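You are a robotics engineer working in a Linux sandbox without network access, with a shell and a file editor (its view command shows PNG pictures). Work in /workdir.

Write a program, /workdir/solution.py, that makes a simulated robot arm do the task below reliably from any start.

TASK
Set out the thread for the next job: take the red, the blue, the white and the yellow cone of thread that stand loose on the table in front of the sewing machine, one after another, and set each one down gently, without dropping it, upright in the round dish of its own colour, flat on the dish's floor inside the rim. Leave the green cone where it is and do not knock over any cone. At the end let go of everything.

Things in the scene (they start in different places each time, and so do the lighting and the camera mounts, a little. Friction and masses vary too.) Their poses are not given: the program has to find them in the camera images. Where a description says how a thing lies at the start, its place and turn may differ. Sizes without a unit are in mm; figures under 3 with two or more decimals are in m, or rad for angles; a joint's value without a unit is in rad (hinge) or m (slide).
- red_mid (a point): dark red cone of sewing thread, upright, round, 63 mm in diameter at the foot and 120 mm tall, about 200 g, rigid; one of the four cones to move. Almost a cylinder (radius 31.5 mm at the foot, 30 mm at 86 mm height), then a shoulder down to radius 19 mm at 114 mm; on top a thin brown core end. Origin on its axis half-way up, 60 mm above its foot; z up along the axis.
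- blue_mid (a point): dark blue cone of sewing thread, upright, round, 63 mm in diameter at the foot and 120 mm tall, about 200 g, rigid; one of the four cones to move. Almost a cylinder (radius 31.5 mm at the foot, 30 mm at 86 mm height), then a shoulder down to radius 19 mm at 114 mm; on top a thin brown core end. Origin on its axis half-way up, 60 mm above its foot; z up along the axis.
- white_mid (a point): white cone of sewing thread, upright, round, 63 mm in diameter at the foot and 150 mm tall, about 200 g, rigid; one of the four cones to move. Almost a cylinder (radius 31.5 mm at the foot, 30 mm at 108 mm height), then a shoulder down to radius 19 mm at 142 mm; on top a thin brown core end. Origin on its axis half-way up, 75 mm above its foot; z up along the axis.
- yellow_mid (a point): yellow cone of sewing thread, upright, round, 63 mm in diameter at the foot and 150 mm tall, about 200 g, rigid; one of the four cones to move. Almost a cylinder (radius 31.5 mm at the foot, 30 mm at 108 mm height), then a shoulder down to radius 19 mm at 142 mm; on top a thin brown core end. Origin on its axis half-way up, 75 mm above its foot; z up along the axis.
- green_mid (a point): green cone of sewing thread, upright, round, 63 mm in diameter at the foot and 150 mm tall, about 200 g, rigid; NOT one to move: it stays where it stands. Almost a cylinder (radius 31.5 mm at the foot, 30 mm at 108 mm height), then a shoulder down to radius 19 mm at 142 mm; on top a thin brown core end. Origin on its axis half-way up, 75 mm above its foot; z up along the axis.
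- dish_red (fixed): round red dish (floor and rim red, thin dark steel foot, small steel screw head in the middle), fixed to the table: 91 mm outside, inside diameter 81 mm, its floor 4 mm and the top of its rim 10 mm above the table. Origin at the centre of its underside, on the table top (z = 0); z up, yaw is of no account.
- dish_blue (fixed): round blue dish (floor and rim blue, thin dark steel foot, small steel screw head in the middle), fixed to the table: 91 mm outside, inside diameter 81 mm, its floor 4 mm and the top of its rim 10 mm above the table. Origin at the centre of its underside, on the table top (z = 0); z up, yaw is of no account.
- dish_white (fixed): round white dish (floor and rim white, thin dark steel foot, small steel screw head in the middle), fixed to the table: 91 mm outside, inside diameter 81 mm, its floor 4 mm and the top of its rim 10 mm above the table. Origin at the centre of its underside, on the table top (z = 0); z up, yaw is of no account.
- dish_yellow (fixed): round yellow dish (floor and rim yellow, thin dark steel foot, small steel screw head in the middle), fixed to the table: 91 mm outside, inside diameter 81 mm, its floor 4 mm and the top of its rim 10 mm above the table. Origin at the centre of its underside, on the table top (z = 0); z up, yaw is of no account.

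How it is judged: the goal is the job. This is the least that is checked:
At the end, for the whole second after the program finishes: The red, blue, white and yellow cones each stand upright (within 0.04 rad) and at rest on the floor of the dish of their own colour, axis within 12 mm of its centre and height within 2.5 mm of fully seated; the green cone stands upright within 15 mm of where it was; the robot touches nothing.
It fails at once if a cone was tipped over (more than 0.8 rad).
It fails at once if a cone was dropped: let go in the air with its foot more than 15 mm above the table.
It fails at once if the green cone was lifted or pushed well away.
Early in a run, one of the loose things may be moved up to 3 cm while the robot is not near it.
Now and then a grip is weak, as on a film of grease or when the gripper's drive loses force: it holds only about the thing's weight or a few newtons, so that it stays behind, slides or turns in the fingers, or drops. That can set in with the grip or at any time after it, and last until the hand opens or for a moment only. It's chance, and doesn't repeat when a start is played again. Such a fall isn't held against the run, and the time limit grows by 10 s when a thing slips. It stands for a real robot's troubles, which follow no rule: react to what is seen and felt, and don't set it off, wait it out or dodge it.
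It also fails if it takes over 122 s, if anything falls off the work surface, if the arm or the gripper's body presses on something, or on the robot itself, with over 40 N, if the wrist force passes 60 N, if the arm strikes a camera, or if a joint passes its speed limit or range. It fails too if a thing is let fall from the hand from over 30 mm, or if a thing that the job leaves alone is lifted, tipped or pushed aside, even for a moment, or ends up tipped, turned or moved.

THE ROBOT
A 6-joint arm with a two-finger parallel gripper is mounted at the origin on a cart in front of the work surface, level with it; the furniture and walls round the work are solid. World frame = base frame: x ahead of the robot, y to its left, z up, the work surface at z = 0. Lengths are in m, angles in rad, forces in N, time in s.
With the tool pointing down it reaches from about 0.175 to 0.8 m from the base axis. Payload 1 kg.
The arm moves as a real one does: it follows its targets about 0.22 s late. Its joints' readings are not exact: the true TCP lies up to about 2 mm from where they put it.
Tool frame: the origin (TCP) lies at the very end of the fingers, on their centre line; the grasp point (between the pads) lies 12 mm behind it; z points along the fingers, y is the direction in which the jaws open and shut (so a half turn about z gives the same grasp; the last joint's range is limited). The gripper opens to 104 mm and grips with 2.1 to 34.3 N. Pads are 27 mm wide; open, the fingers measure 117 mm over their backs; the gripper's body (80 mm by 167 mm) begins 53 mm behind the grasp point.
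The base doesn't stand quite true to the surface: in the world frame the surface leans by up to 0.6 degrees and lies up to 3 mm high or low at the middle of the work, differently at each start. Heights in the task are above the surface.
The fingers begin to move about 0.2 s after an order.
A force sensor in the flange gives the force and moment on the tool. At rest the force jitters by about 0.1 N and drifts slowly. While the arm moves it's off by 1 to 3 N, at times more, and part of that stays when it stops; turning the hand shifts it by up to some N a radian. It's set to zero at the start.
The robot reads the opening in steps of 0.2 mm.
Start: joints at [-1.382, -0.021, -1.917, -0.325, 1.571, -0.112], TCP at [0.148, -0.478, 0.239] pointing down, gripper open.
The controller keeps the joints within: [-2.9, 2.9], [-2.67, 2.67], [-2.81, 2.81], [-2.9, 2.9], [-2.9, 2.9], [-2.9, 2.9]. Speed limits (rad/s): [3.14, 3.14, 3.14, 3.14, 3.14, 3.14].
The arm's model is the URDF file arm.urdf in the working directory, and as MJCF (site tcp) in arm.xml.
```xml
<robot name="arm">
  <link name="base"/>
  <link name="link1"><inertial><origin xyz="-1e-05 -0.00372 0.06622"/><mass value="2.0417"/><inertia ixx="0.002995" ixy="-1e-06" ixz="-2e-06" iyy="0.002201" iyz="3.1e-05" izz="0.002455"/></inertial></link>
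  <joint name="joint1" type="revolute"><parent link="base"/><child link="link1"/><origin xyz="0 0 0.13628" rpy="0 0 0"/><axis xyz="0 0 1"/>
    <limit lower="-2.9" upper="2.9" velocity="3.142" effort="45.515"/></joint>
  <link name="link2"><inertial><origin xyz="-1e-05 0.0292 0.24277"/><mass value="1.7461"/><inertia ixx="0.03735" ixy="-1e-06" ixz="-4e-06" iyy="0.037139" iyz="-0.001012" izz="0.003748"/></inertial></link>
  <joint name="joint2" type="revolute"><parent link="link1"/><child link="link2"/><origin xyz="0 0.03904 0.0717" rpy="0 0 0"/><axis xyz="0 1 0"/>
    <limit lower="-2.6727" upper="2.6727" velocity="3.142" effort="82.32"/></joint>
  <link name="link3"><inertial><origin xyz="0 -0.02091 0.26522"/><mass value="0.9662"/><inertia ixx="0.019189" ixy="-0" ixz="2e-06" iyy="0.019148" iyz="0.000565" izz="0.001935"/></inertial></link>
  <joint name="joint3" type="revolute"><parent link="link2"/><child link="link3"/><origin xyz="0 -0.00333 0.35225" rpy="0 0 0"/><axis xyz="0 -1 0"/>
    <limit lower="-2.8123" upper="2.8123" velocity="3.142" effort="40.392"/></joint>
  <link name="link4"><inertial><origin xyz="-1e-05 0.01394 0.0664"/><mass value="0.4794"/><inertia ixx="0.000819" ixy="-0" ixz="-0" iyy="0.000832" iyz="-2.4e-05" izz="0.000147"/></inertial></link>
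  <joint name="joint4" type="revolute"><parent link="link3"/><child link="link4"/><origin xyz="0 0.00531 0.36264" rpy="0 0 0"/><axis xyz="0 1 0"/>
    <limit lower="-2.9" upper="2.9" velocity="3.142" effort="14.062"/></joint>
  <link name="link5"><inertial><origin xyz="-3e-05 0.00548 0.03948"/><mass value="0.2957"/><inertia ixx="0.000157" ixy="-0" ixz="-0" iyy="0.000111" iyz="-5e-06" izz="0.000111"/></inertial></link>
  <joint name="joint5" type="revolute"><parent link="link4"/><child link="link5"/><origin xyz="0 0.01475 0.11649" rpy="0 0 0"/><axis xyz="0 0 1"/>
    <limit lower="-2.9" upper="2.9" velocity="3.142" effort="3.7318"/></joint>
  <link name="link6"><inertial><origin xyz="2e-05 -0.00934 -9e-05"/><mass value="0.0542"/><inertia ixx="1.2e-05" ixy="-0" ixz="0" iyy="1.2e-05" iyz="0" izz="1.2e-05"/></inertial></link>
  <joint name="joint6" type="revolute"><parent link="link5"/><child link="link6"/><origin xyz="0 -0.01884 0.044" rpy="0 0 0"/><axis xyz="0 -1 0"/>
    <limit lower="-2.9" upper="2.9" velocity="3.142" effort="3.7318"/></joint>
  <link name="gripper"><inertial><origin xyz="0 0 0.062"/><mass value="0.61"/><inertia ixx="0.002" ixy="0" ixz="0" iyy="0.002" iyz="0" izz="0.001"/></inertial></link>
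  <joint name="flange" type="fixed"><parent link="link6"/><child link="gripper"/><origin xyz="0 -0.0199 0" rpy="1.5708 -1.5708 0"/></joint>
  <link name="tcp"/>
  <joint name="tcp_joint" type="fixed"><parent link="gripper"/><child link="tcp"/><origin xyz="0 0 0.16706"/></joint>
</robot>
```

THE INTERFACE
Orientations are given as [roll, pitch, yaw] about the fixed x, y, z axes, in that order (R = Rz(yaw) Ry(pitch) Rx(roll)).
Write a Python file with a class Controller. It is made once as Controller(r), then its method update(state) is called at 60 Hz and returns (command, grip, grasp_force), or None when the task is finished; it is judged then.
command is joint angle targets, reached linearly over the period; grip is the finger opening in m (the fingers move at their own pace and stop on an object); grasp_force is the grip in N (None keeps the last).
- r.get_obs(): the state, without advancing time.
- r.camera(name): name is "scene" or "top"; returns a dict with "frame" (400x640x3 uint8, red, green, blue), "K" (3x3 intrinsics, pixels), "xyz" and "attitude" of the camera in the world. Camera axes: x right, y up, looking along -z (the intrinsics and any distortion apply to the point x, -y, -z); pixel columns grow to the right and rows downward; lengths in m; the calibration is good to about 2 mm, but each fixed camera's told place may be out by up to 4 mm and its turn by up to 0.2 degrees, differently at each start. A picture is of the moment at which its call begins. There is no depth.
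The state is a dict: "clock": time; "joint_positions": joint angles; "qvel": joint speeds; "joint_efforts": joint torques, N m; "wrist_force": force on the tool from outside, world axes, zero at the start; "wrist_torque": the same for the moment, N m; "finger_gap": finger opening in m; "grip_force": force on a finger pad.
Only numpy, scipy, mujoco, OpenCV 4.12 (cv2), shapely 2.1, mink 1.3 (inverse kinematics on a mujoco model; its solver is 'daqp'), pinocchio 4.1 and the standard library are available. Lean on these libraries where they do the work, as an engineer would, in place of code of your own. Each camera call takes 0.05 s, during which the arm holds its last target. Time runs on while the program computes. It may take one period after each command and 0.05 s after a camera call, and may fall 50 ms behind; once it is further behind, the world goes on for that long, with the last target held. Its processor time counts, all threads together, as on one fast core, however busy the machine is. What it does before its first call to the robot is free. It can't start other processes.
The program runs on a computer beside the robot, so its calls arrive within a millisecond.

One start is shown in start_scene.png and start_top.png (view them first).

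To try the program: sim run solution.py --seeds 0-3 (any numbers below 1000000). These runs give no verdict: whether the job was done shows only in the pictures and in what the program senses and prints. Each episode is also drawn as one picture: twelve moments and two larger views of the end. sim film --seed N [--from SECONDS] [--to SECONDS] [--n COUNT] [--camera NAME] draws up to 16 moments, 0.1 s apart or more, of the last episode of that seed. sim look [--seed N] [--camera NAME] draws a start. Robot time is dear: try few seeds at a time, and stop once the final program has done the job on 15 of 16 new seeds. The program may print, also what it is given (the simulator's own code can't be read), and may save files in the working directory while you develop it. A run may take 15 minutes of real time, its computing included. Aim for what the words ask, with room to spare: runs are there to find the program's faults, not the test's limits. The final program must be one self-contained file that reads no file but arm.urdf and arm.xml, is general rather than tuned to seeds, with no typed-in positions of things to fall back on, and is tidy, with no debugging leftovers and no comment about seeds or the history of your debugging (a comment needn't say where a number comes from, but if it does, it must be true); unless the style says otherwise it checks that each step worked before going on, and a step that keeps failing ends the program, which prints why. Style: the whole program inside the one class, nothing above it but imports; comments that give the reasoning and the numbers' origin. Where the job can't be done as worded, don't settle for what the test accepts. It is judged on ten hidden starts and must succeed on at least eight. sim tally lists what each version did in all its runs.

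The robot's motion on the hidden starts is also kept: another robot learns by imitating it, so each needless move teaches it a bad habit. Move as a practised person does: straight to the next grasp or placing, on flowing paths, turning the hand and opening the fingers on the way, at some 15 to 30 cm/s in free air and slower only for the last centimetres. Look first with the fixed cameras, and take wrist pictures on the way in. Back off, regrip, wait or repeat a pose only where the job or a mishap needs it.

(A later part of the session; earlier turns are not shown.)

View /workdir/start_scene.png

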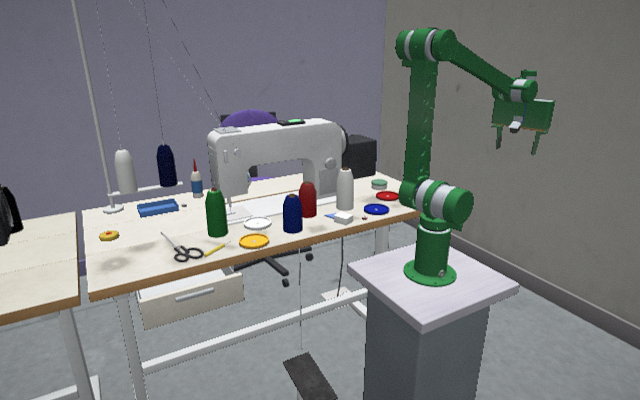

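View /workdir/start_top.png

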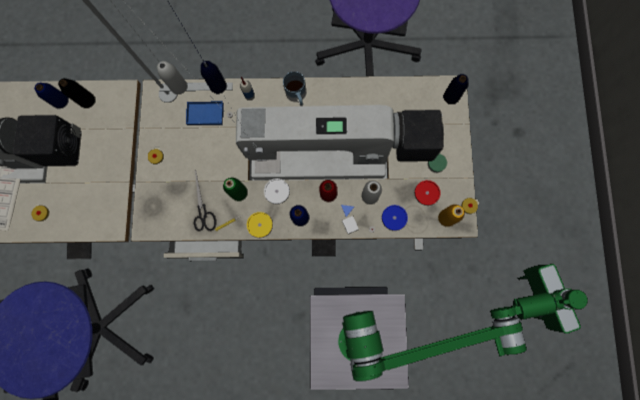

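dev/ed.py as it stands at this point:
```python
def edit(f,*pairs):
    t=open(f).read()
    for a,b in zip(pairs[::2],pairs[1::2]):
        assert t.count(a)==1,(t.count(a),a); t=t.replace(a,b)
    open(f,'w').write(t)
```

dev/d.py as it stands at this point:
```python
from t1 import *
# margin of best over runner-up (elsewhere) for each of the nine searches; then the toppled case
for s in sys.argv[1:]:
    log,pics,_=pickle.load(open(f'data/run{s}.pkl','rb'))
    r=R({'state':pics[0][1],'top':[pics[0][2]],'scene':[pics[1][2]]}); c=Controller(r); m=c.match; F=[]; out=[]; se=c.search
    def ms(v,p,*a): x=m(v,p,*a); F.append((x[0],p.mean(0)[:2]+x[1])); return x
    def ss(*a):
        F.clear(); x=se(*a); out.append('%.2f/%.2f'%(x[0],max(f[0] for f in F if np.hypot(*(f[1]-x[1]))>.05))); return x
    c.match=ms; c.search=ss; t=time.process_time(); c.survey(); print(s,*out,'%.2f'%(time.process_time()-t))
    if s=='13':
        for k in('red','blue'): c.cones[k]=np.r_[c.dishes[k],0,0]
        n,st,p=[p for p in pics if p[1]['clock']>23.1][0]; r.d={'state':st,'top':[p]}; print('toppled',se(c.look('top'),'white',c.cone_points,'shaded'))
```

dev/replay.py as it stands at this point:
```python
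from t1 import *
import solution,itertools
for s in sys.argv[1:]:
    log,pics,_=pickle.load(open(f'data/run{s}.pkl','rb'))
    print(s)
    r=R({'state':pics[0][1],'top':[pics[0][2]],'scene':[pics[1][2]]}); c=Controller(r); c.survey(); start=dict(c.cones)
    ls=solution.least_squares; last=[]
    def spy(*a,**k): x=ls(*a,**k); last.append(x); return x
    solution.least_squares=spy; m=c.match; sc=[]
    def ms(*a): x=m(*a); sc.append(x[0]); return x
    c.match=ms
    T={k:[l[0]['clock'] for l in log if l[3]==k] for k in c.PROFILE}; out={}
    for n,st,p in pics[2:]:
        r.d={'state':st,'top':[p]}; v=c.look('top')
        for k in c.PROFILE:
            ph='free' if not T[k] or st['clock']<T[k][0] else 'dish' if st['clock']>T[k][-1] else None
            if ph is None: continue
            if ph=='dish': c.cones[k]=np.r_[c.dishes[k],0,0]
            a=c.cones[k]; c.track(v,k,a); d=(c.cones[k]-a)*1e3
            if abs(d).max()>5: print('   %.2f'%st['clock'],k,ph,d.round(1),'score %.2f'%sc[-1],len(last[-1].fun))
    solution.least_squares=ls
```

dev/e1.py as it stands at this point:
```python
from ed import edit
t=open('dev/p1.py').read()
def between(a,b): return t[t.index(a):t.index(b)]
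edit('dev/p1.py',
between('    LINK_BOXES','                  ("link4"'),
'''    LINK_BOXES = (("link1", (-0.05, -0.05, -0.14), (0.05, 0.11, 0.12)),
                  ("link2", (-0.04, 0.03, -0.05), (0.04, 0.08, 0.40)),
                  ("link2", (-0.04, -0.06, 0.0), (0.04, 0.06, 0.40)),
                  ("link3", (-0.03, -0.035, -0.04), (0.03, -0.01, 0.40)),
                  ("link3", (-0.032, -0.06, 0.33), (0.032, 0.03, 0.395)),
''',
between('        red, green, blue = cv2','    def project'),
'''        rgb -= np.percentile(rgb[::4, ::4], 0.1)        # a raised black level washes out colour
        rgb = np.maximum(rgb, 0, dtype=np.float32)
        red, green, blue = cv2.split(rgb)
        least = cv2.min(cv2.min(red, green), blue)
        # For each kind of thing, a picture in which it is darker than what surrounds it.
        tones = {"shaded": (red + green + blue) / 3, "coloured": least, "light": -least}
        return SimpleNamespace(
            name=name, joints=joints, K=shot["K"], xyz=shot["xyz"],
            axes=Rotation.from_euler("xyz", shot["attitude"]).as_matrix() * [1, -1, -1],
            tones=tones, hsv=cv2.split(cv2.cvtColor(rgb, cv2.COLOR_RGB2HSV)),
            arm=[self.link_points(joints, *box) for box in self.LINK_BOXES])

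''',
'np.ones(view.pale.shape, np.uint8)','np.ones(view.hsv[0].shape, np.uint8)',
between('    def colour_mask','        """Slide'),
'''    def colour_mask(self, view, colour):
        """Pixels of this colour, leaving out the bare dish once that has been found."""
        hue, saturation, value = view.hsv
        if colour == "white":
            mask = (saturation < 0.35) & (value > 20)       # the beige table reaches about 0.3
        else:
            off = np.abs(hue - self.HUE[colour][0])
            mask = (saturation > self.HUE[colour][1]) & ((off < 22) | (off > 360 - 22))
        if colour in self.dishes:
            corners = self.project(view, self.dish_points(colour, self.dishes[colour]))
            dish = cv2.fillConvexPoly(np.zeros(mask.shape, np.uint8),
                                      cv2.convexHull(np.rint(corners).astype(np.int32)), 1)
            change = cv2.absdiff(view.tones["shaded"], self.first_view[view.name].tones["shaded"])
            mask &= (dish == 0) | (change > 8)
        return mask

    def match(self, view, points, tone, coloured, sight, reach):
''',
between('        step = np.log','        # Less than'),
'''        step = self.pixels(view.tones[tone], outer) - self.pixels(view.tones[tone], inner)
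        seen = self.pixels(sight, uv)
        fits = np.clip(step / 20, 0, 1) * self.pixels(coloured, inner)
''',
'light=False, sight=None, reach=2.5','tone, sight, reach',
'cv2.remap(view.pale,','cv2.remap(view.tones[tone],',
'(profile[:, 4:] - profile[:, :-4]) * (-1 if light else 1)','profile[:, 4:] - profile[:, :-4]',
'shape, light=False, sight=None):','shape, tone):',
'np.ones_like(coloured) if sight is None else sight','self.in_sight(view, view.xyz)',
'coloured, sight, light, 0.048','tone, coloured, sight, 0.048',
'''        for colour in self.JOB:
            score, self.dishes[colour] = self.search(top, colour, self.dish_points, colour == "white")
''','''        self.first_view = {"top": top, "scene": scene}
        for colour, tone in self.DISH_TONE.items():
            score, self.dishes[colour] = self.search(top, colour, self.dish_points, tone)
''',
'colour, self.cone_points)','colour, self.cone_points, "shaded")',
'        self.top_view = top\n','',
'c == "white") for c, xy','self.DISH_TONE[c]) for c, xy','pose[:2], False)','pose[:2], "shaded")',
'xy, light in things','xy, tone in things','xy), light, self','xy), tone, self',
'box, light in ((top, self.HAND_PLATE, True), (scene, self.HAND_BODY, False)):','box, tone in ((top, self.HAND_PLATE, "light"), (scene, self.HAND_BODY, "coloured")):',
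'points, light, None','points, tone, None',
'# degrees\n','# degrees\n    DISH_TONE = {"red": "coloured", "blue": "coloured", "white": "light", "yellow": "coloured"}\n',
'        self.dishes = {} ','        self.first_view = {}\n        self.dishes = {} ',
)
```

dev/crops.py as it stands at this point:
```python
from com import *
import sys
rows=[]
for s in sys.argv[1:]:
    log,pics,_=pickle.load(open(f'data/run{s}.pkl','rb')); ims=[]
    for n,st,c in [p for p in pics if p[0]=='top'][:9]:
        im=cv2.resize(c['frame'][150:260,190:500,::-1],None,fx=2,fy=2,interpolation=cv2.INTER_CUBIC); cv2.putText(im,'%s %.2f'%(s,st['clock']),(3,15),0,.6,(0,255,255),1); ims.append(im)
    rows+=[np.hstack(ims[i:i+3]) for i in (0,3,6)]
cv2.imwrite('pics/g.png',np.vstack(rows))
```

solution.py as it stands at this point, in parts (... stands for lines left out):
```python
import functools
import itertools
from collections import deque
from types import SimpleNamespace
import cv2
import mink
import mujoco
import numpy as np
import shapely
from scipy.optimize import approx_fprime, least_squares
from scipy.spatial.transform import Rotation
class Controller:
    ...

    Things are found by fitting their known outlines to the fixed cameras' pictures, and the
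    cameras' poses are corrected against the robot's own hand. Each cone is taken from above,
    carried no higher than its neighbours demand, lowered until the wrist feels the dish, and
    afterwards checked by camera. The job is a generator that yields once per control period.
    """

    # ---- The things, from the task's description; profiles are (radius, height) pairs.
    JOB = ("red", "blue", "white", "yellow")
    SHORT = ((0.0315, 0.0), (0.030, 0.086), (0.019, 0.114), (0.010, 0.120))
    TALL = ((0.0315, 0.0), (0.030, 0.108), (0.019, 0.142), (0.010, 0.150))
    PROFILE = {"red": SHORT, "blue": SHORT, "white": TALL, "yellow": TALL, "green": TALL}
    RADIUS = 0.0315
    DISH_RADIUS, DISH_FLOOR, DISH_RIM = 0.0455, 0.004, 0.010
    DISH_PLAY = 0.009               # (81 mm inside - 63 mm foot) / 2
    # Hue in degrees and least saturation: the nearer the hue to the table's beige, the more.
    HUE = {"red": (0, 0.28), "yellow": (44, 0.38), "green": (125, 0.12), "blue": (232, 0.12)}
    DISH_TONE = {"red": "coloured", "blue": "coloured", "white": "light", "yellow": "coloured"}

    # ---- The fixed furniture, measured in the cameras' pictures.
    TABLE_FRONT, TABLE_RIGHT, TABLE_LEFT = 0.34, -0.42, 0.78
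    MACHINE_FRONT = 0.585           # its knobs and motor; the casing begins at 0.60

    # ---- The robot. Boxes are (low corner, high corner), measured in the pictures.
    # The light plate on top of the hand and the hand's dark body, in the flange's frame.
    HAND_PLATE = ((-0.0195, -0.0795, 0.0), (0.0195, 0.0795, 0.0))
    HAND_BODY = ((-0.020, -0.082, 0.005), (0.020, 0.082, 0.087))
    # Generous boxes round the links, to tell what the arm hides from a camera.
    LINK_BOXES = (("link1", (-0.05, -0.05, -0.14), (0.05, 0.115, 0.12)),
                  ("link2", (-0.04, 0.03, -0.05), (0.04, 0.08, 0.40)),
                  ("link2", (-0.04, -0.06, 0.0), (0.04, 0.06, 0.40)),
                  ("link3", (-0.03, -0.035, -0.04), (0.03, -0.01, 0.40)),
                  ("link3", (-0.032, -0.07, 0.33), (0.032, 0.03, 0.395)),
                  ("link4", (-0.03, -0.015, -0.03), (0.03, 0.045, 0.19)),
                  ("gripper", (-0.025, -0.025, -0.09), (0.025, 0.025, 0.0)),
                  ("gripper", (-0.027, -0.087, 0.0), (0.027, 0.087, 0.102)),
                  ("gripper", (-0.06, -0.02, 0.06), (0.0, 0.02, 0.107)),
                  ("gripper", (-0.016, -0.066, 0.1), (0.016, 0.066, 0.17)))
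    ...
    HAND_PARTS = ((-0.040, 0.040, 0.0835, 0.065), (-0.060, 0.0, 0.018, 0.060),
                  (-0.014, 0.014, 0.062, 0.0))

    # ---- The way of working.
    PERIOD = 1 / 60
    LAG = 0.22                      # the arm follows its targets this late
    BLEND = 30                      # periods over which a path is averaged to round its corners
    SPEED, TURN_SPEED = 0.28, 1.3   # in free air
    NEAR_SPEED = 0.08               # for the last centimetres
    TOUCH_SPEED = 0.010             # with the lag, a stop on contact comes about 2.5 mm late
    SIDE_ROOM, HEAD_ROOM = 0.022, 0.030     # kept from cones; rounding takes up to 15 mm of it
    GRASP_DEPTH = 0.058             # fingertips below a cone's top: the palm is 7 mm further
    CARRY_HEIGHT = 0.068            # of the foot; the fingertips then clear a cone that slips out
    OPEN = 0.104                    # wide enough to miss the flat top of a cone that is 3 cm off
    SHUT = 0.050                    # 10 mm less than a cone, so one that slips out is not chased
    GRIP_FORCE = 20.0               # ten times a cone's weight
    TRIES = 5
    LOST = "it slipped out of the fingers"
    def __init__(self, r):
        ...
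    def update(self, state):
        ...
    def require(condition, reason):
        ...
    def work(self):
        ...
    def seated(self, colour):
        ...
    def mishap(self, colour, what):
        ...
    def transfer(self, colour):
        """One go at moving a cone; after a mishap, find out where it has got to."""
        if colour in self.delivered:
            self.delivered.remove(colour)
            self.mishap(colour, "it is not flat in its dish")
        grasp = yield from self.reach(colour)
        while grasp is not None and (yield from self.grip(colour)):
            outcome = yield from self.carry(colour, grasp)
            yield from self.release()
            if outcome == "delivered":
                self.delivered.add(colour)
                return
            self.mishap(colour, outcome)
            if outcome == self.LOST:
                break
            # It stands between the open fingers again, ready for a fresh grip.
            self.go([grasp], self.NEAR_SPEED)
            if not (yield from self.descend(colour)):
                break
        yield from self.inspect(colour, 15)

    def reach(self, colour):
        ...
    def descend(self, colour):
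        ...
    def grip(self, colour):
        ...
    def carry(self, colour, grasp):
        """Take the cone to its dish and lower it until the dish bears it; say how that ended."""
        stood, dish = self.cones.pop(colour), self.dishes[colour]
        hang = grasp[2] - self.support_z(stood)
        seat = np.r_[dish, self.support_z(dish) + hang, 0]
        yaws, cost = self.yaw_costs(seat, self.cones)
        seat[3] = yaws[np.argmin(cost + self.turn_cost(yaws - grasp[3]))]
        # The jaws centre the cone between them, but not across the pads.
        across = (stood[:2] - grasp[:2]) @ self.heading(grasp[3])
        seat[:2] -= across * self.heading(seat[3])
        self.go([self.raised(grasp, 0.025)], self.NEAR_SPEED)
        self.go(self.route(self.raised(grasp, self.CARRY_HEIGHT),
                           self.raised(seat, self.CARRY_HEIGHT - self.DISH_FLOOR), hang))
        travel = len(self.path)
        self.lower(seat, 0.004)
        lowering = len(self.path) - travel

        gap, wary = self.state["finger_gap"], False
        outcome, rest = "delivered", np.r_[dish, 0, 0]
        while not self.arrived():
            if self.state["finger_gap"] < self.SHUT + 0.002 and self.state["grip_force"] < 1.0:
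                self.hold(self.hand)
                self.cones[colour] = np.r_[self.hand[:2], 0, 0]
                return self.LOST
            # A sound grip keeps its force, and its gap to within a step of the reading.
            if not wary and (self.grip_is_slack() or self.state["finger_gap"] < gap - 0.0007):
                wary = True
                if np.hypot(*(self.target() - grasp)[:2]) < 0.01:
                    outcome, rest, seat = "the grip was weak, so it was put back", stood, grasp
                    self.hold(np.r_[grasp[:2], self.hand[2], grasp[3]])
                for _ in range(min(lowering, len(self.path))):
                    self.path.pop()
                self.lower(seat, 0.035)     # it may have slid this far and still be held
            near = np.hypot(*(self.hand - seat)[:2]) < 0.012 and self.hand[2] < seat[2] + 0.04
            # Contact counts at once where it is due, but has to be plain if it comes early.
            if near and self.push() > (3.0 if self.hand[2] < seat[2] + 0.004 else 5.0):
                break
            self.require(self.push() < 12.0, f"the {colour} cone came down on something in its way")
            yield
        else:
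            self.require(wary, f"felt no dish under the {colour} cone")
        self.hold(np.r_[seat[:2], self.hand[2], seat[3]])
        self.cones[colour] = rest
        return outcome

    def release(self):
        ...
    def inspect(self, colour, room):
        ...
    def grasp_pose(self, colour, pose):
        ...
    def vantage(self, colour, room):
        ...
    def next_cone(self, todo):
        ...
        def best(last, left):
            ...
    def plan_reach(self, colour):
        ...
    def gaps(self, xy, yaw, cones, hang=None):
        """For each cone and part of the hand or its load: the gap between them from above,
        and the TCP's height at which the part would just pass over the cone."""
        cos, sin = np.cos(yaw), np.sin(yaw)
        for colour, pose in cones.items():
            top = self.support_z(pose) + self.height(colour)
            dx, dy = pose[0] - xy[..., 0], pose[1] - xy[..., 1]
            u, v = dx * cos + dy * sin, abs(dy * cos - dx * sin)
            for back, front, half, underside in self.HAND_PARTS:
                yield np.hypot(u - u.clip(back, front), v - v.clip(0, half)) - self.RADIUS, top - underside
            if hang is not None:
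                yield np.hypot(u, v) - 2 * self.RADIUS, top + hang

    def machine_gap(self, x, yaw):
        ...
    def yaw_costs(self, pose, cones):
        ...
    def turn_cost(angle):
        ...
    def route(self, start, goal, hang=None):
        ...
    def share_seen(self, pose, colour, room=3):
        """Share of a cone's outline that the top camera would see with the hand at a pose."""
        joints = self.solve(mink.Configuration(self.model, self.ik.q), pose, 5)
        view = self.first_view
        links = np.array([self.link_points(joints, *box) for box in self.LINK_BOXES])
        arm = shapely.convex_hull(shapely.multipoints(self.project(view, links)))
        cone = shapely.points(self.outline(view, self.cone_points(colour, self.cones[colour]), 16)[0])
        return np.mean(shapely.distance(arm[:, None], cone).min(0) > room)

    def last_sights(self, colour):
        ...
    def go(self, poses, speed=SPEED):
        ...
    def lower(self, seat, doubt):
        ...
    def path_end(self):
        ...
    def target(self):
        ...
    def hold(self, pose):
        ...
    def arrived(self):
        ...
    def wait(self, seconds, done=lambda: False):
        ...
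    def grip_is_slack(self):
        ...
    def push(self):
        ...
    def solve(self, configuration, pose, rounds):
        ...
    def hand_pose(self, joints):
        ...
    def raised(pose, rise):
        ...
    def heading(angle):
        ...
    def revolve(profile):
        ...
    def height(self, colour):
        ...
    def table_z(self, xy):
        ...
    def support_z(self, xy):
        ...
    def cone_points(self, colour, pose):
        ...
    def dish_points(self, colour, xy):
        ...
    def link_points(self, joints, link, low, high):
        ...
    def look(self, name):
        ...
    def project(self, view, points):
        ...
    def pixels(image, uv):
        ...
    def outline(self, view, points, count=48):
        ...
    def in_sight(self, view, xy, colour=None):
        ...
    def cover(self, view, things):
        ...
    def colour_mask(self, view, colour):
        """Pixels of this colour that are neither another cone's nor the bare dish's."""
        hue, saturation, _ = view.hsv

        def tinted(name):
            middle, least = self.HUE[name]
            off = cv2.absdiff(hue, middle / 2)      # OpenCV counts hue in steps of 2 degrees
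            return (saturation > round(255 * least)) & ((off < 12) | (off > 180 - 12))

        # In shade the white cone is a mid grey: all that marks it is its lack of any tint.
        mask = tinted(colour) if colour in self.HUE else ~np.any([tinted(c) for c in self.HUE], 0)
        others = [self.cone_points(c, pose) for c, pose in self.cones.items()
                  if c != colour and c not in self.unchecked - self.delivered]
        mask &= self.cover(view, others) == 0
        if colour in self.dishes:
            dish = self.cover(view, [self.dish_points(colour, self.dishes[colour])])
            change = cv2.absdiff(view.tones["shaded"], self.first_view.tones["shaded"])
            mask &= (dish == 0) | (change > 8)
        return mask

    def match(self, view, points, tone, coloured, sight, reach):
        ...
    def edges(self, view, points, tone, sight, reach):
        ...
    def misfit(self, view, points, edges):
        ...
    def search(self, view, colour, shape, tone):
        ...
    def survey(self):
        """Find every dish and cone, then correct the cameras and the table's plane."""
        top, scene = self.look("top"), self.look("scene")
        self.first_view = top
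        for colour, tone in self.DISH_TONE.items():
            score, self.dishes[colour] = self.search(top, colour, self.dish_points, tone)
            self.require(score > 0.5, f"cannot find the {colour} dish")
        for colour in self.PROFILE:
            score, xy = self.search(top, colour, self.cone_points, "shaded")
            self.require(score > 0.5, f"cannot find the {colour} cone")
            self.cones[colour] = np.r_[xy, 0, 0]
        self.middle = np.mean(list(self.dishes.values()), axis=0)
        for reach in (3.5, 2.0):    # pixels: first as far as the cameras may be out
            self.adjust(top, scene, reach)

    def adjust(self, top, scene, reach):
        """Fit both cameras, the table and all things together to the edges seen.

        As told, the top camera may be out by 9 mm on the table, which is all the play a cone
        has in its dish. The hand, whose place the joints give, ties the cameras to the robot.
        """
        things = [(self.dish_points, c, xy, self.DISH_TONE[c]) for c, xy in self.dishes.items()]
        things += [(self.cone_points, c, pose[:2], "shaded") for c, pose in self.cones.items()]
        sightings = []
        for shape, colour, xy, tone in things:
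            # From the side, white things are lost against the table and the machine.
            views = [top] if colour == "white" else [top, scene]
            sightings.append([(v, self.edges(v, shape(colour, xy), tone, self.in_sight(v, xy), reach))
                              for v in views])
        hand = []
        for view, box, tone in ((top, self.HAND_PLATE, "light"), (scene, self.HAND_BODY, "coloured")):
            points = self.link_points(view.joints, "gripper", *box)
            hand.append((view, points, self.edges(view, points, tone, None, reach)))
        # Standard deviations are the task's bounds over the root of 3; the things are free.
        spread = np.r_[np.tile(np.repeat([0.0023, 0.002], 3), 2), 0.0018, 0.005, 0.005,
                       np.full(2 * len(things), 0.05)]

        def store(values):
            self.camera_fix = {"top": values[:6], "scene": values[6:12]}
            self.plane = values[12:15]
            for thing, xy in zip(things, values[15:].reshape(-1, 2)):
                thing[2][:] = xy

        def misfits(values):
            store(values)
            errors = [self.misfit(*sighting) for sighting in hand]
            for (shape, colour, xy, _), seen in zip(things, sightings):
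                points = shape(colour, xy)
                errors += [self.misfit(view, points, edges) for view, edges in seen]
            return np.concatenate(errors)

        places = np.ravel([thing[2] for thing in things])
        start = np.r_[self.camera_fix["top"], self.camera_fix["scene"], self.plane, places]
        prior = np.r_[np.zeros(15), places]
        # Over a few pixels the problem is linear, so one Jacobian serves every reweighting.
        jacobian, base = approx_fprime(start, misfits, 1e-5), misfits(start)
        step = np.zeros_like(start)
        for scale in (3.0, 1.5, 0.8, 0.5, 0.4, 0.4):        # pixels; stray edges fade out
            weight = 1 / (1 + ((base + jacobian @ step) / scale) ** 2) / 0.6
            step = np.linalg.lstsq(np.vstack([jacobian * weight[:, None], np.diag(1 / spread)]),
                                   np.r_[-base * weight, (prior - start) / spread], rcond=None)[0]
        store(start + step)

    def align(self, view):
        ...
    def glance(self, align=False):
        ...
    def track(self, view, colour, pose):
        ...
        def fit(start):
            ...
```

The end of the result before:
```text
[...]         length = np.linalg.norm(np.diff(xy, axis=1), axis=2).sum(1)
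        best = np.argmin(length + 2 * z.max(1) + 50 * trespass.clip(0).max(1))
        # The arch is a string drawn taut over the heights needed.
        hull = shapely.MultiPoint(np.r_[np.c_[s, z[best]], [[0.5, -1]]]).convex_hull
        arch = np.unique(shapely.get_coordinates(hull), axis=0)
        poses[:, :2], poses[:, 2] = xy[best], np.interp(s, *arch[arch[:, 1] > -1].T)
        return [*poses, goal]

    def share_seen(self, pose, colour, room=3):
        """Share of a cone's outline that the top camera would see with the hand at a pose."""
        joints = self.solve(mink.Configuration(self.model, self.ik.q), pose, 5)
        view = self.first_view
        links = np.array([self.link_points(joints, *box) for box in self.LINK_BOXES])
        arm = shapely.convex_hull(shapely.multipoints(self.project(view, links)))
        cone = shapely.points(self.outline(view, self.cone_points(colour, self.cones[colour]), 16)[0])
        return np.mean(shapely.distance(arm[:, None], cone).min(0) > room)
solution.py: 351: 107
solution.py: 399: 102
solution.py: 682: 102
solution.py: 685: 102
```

```bash
cd /workdir; cat > dev/e7.py <<'E'
from ed import edit
t=open('solution.py').read()
def between(a,b): return t[t.index(a):t.index(b)]
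edit('solution.py',
between('        hue, saturation, _ = view.hsv','        others = [self.cone_points'),
'''        hue, saturation, value = view.hsv
        table = np.percentile(value[::8, ::8], 85)      # the table is the brightest large area

        def tinted(name):
            middle, least = self.HUE[name]
            off = cv2.absdiff(hue, middle / 2)      # OpenCV counts hue in steps of 2 degrees
            return (saturation > round(255 * least)) & ((off < 12) | (off > 180 - 12))

        # The white cone's shaded side is a mid grey that takes on the light's tint, and dark
        # cones can look washed out: a faint tint counts as colour only where it is dark.
        faint = saturation < round(255 * 0.2)
        if colour == "white":
            mask = faint | ~np.any([tinted(name) for name in self.HUE], axis=0)
            mask &= value > round(0.3 * table)
        else:
            mask = tinted(colour) & ~(faint & (value > round(0.4 * table)))
''',
'        for colour in self.PROFILE:\n','        for colour in (*self.HUE, "white"):     # the least distinctive last, among what is left\n',
'score > 0.5, f"cannot find the {colour} dish"','score > 0.75, f"cannot find the {colour} dish"',
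'score > 0.5, f"cannot find the {colour} cone"','score > 0.65, f"cannot find the {colour} cone"',
'''            if outcome == self.LOST:
''','''            if outcome == self.LOST:
                self.unchecked |= self.delivered        # it may have struck them as it fell
''',
'''    # ---- The things, from the task's description; profiles are (radius, height) pairs.
''','''    # ---- The things. Sizes are the task's; the colours and the core's radius are from pictures.
    # Profiles are (radius, height) pairs.
''',
'# its knobs and motor; the casing','# its knobs; the casing',
'# with the lag, a stop on contact comes about 2.5 mm late','# the target is then only 2 mm ahead of the arm at contact',
'Generous boxes','Rough boxes',
'and its gap to within a step of the reading','and its gap to within three steps of the reading',
'''                yield np.hypot(u - u.clip(back, front), v - v.clip(0, half)) - self.RADIUS, top - underside
''','''                distance = np.hypot(u - u.clip(back, front), v - v.clip(0, half))
                yield distance - self.RADIUS, top - underside
''',
'''        cone = shapely.points(self.outline(view, self.cone_points(colour, self.cones[colour]), 16)[0])
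        return np.mean(shapely.distance(arm[:, None], cone)''','''        cone, _ = self.outline(view, self.cone_points(colour, self.cones[colour]), 16)
        return np.mean(shapely.distance(arm[:, None], shapely.points(cone))''',
'''            sightings.append([(v, self.edges(v, shape(colour, xy), tone, self''','''            points = shape(colour, xy)
            sightings.append([(v, self.edges(v, points, tone, self''',
'"light"), (scene, self.HAND_BODY','"light"),\n                                (scene, self.HAND_BODY')
E
python dev/e7.py; cat >> dev/d.py <<'E'
    v=c.first_view; tb=np.percentile(v.hsv[2][::8,::8],85); o=[]
    if s=='13': continue
    for k in ('white','green','blue'):
        uv,n=c.outline(v,c.cone_points(k,c.cones[k])); h=[np.median(c.pixels(x,uv-1.5*n)) for x in v.hsv]; o.append('%s h%d s%.2f v%.2f'%(k,2*h[0],h[1]/255,h[2]/tb))
    print('        ',tb,*o)
E
export OMP_NUM_THREADS=1; python dev/d.py $(seq 0 14); python dev/replay.py $(seq 0 12) | tr '\n' ' '
```

```text
0 1.00/0.56 1.00/0.53 1.00/0.67 1.00/0.50 1.00/0.04 1.00/0.38 0.97/0.35 1.00/0.00 1.00/0.60 0.89
         149.0 white h48 s0.08 v0.49 green h127 s0.74 v0.22 blue h232 s0.79 v0.18
1 1.00/0.47 1.00/0.41 0.99/0.64 1.00/0.53 1.00/0.00 1.00/0.38 0.97/0.41 0.97/0.05 0.99/0.58 0.96
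         145.0 white h46 s0.16 v0.45 green h120 s0.63 v0.19 blue h232 s0.84 v0.17
2 1.00/0.53 1.00/0.47 1.00/0.65 1.00/0.53 1.00/0.00 1.00/0.38 0.94/0.38 1.00/0.11 0.84/0.57 0.92
         148.0 white h46 s0.09 v0.49 green h120 s0.53 v0.19 blue h232 s0.85 v0.20
3 1.00/0.44 1.00/0.41 1.00/0.67 1.00/0.53 1.00/0.00 1.00/0.31 0.91/0.41 1.00/0.08 1.00/0.55 0.92
         151.0 white h40 s0.06 v0.47 green h124 s0.60 v0.18 blue h232 s0.82 v0.19
4 1.00/0.44 1.00/0.50 1.00/0.67 1.00/0.53 1.00/0.03 0.84/0.34 1.00/0.38 1.00/0.14 1.00/0.55 0.90
         134.0 white h48 s0.09 v0.48 green h126 s0.65 v0.15 blue h232 s0.92 v0.18
5 1.00/0.56 1.00/0.50 0.99/0.65 1.00/0.50 1.00/0.00 0.97/0.37 0.99/0.34 1.00/0.10 0.96/0.59 0.89
         131.0 white h42 s0.14 v0.48 green h124 s0.65 v0.19 blue h232 s0.93 v0.15
6 1.00/0.50 1.00/0.41 0.97/0.63 1.00/0.47 1.00/0.04 0.97/0.34 1.00/0.38 1.00/0.13 0.99/0.59 0.84
         126.0 white h60 s0.03 v0.51 green h114 s0.30 v0.26 blue h235 s0.29 v0.27
7 1.00/0.53 1.00/0.41 0.99/0.66 1.00/0.53 1.00/0.00 1.00/0.31 0.93/0.41 1.00/0.04 0.93/0.52 0.88
         135.0 white h46 s0.07 v0.43 green h125 s0.71 v0.17 blue h234 s0.86 v0.18
8 1.00/0.56 1.00/0.44 1.00/0.68 1.00/0.51 1.00/0.00 1.00/0.38 1.00/0.38 0.94/0.00 0.92/0.59 0.59
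         142.0 white h38 s0.19 v0.47 green h124 s0.71 v0.15 blue h232 s0.85 v0.15
9 1.00/0.50 1.00/0.41 1.00/0.62 1.00/0.55 1.00/0.00 0.90/0.34 0.94/0.38 1.00/0.10 0.90/0.59 0.68
         132.0 white h48 s0.05 v0.46 green h124 s0.61 v0.19 blue h234 s0.91 v0.19
10 1.00/0.47 1.00/0.41 0.98/0.65 1.00/0.50 1.00/0.00 1.00/0.38 0.94/0.39 1.00/0.00 1.00/0.62 0.69
         159.0 white h38 s0.12 v0.56 green h112 s0.40 v0.26 blue h240 s0.29 v0.25
11 1.00/0.47 1.00/0.44 0.97/0.66 1.00/0.51 1.00/0.00 1.00/0.38 0.97/0.38 1.00/0.17 0.94/0.56 0.70
         139.0 white h46 s0.07 v0.37 green h124 s0.64 v0.26 blue h232 s0.92 v0.19
12 1.00/0.41 1.00/0.47 1.00/0.64 1.00/0.50 1.00/0.00 1.00/0.38 0.94/0.41 1.00/0.06 0.96/0.57 0.73
         134.0 white h60 s0.05 v0.44 green h125 s0.72 v0.15 blue h232 s0.93 v0.16
13 1.00/0.53 1.00/0.41 1.00/0.67 1.00/0.50 1.00/0.00 1.00/0.37 1.00/0.38 1.00/0.14 1.00/0.57 0.77
toppled (np.float64(0.651562511920929), array([0.388, 0.126]))
14 1.00/0.53 1.00/0.47 1.00/0.73 1.00/0.53 1.00/0.00 1.00/0.38 0.91/0.38 0.97/0.00 0.87/0.56 0.70
         157.0 white h40 s0.11 v0.51 green h124 s0.62 v0.22 blue h234 s0.82 v0.18
0    4.04 blue free [ 9.6 13.2  0.   0. ] score 1.00 48 1 2    2.03 white free [10.1 27.3  0.   0. ] score 0.92 45 3 4    7.17 red free [-8.7 16.2  0.   0. ] score 1.00 48 5 6    4.76 red free [-17.6  -9.2   0.    0. ] score 1.00 48 7    4.35 yellow free [23.1  8.2  0.   0. ] score 0.96 45 8    2.57 red free [16.7  4.6  0.   0. ] score 1.00 48 9    2.17 blue free [-13.1  20.    0.    0. ] score 1.00 48 10    4.79 yellow free [-14.   10.2   0.    0. ] score 1.00 48 11    3.07 red free [  5.9 -20.4   0.    0. ] score 0.75 19 12    3.30 blue free [19.9  8.8  0.   0. ] score 1.00 48
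```

```bash
cd /workdir; sed -i 's/round(0.3 \* table)/round(0.27 * table)/' solution.py; OMP_NUM_THREADS=1 python dev/d.py 0 6 10 11 13 | grep -v white; awk 'length>100' solution.py; sim run solution.py --seeds 100-107 | sed 's/(forces.*limit)//'
```

```text
0 1.00/0.56 1.00/0.53 1.00/0.67 1.00/0.50 1.00/0.04 1.00/0.38 0.97/0.35 1.00/0.00 1.00/0.63 0.77
6 1.00/0.50 1.00/0.41 0.97/0.63 1.00/0.47 1.00/0.04 0.97/0.34 1.00/0.38 1.00/0.13 0.99/0.65 0.61
10 1.00/0.47 1.00/0.41 0.98/0.65 1.00/0.50 1.00/0.00 1.00/0.38 0.94/0.39 1.00/0.00 1.00/0.65 0.68
11 1.00/0.47 1.00/0.44 0.97/0.66 1.00/0.51 1.00/0.00 1.00/0.38 0.97/0.38 1.00/0.17 0.94/0.56 0.72
13 1.00/0.53 1.00/0.41 1.00/0.67 1.00/0.50 1.00/0.00 1.00/0.37 1.00/0.38 1.00/0.14 1.00/0.69 0.69
toppled (np.float64(0.651562511920929), array([0.388, 0.126]))
seed 100: ran (29.85 s, 0.67 s of it while the program computed)
  peaks : {'wrist_N': 5.02, 'joint_speed': 0.48}
  printed:
    The blue cone: the grip was weak, so it was put back.
    All four cones stand in their dishes.
seed 101: ran (28.39 s, 0.57 s of it while the program computed)
  peaks : {'wrist_N': 5.24, 'joint_speed': 0.57}
  printed:
    All four cones stand in their dishes.
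seed 102: ran (33.94 s, 0.57 s of it while the program computed)
  peaks : {'wrist_N': 5.26, 'joint_speed': 0.3}
  printed:
    All four cones stand in their dishes.
seed 103: ran (26.31 s, 0.54 s of it while the program computed)
  peaks : {'wrist_N': 6.63, 'joint_speed': 0.46}
  printed:
    All four cones stand in their dishes.
seed 104: ran (26.12 s, 0.42 s of it while the program computed)
  peaks : {'wrist_N': 6.19, 'joint_speed': 0.42}
  printed:
    All four cones stand in their dishes.
seed 105: ran (25.61 s, 0.31 s of it while the program computed)
  peaks : {'wrist_N': 5.34, 'joint_speed': 0.53}
  printed:
    All four cones stand in their dishes.
seed 106: ran (29.0 s, 0.47 s of it while the program computed)
  peaks : {'wrist_N': 4.89, 'joint_speed': 0.29}
  printed:
    All four cones stand in their dishes.
seed 107: ran (27.62 s, 0.58 s of it while the program computed)
  peaks : {'wrist_N': 4.46, 'joint_speed': 0.3}
  printed:
    All four cones stand in their dishes.
seed 100 drawn, picture: /workdir/pics/film_38_100.png
seed 101 drawn, picture: /workdir/pics/film_38_101.png
seed 102 drawn, picture: /workdir/pics/film_38_102.png
seed 103 drawn, picture: /workdir/pics/film_38_103.png
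seed 104 drawn, picture: /workdir/pics/film_38_104.png
seed 105 drawn, picture: /workdir/pics/film_38_105.png
seed 106 drawn, picture: /workdir/pics/film_38_106.png
seed 107 drawn, picture: /workdir/pics/film_38_107.png
8 run
```

```bash
cd /workdir; cat > dev/ends.py <<'E'
import cv2,numpy as np,glob,sys
ims=[]
for s in sys.argv[1:]:
    im=cv2.imread(sorted(glob.glob(f'pics/film_*_{s}.png'))[-1]); R=lambda a:cv2.resize(a,(630,round(630*a.shape[0]/a.shape[1])),interpolation=cv2.INTER_CUBIC)
    x=np.hstack([cv2.resize(a,(630,240),interpolation=cv2.INTER_CUBIC) for a in (im[88:148,65:215],im[851:971,730:1030],im[845:965,170:490])]); cv2.putText(x,s,(3,20),0,.7,(0,255,255),2); ims.append(x)
cv2.imwrite('pics/g.png',np.vstack(ims))
E
python dev/ends.py $(seq 100 107)
```

View /workdir/pics/g.png

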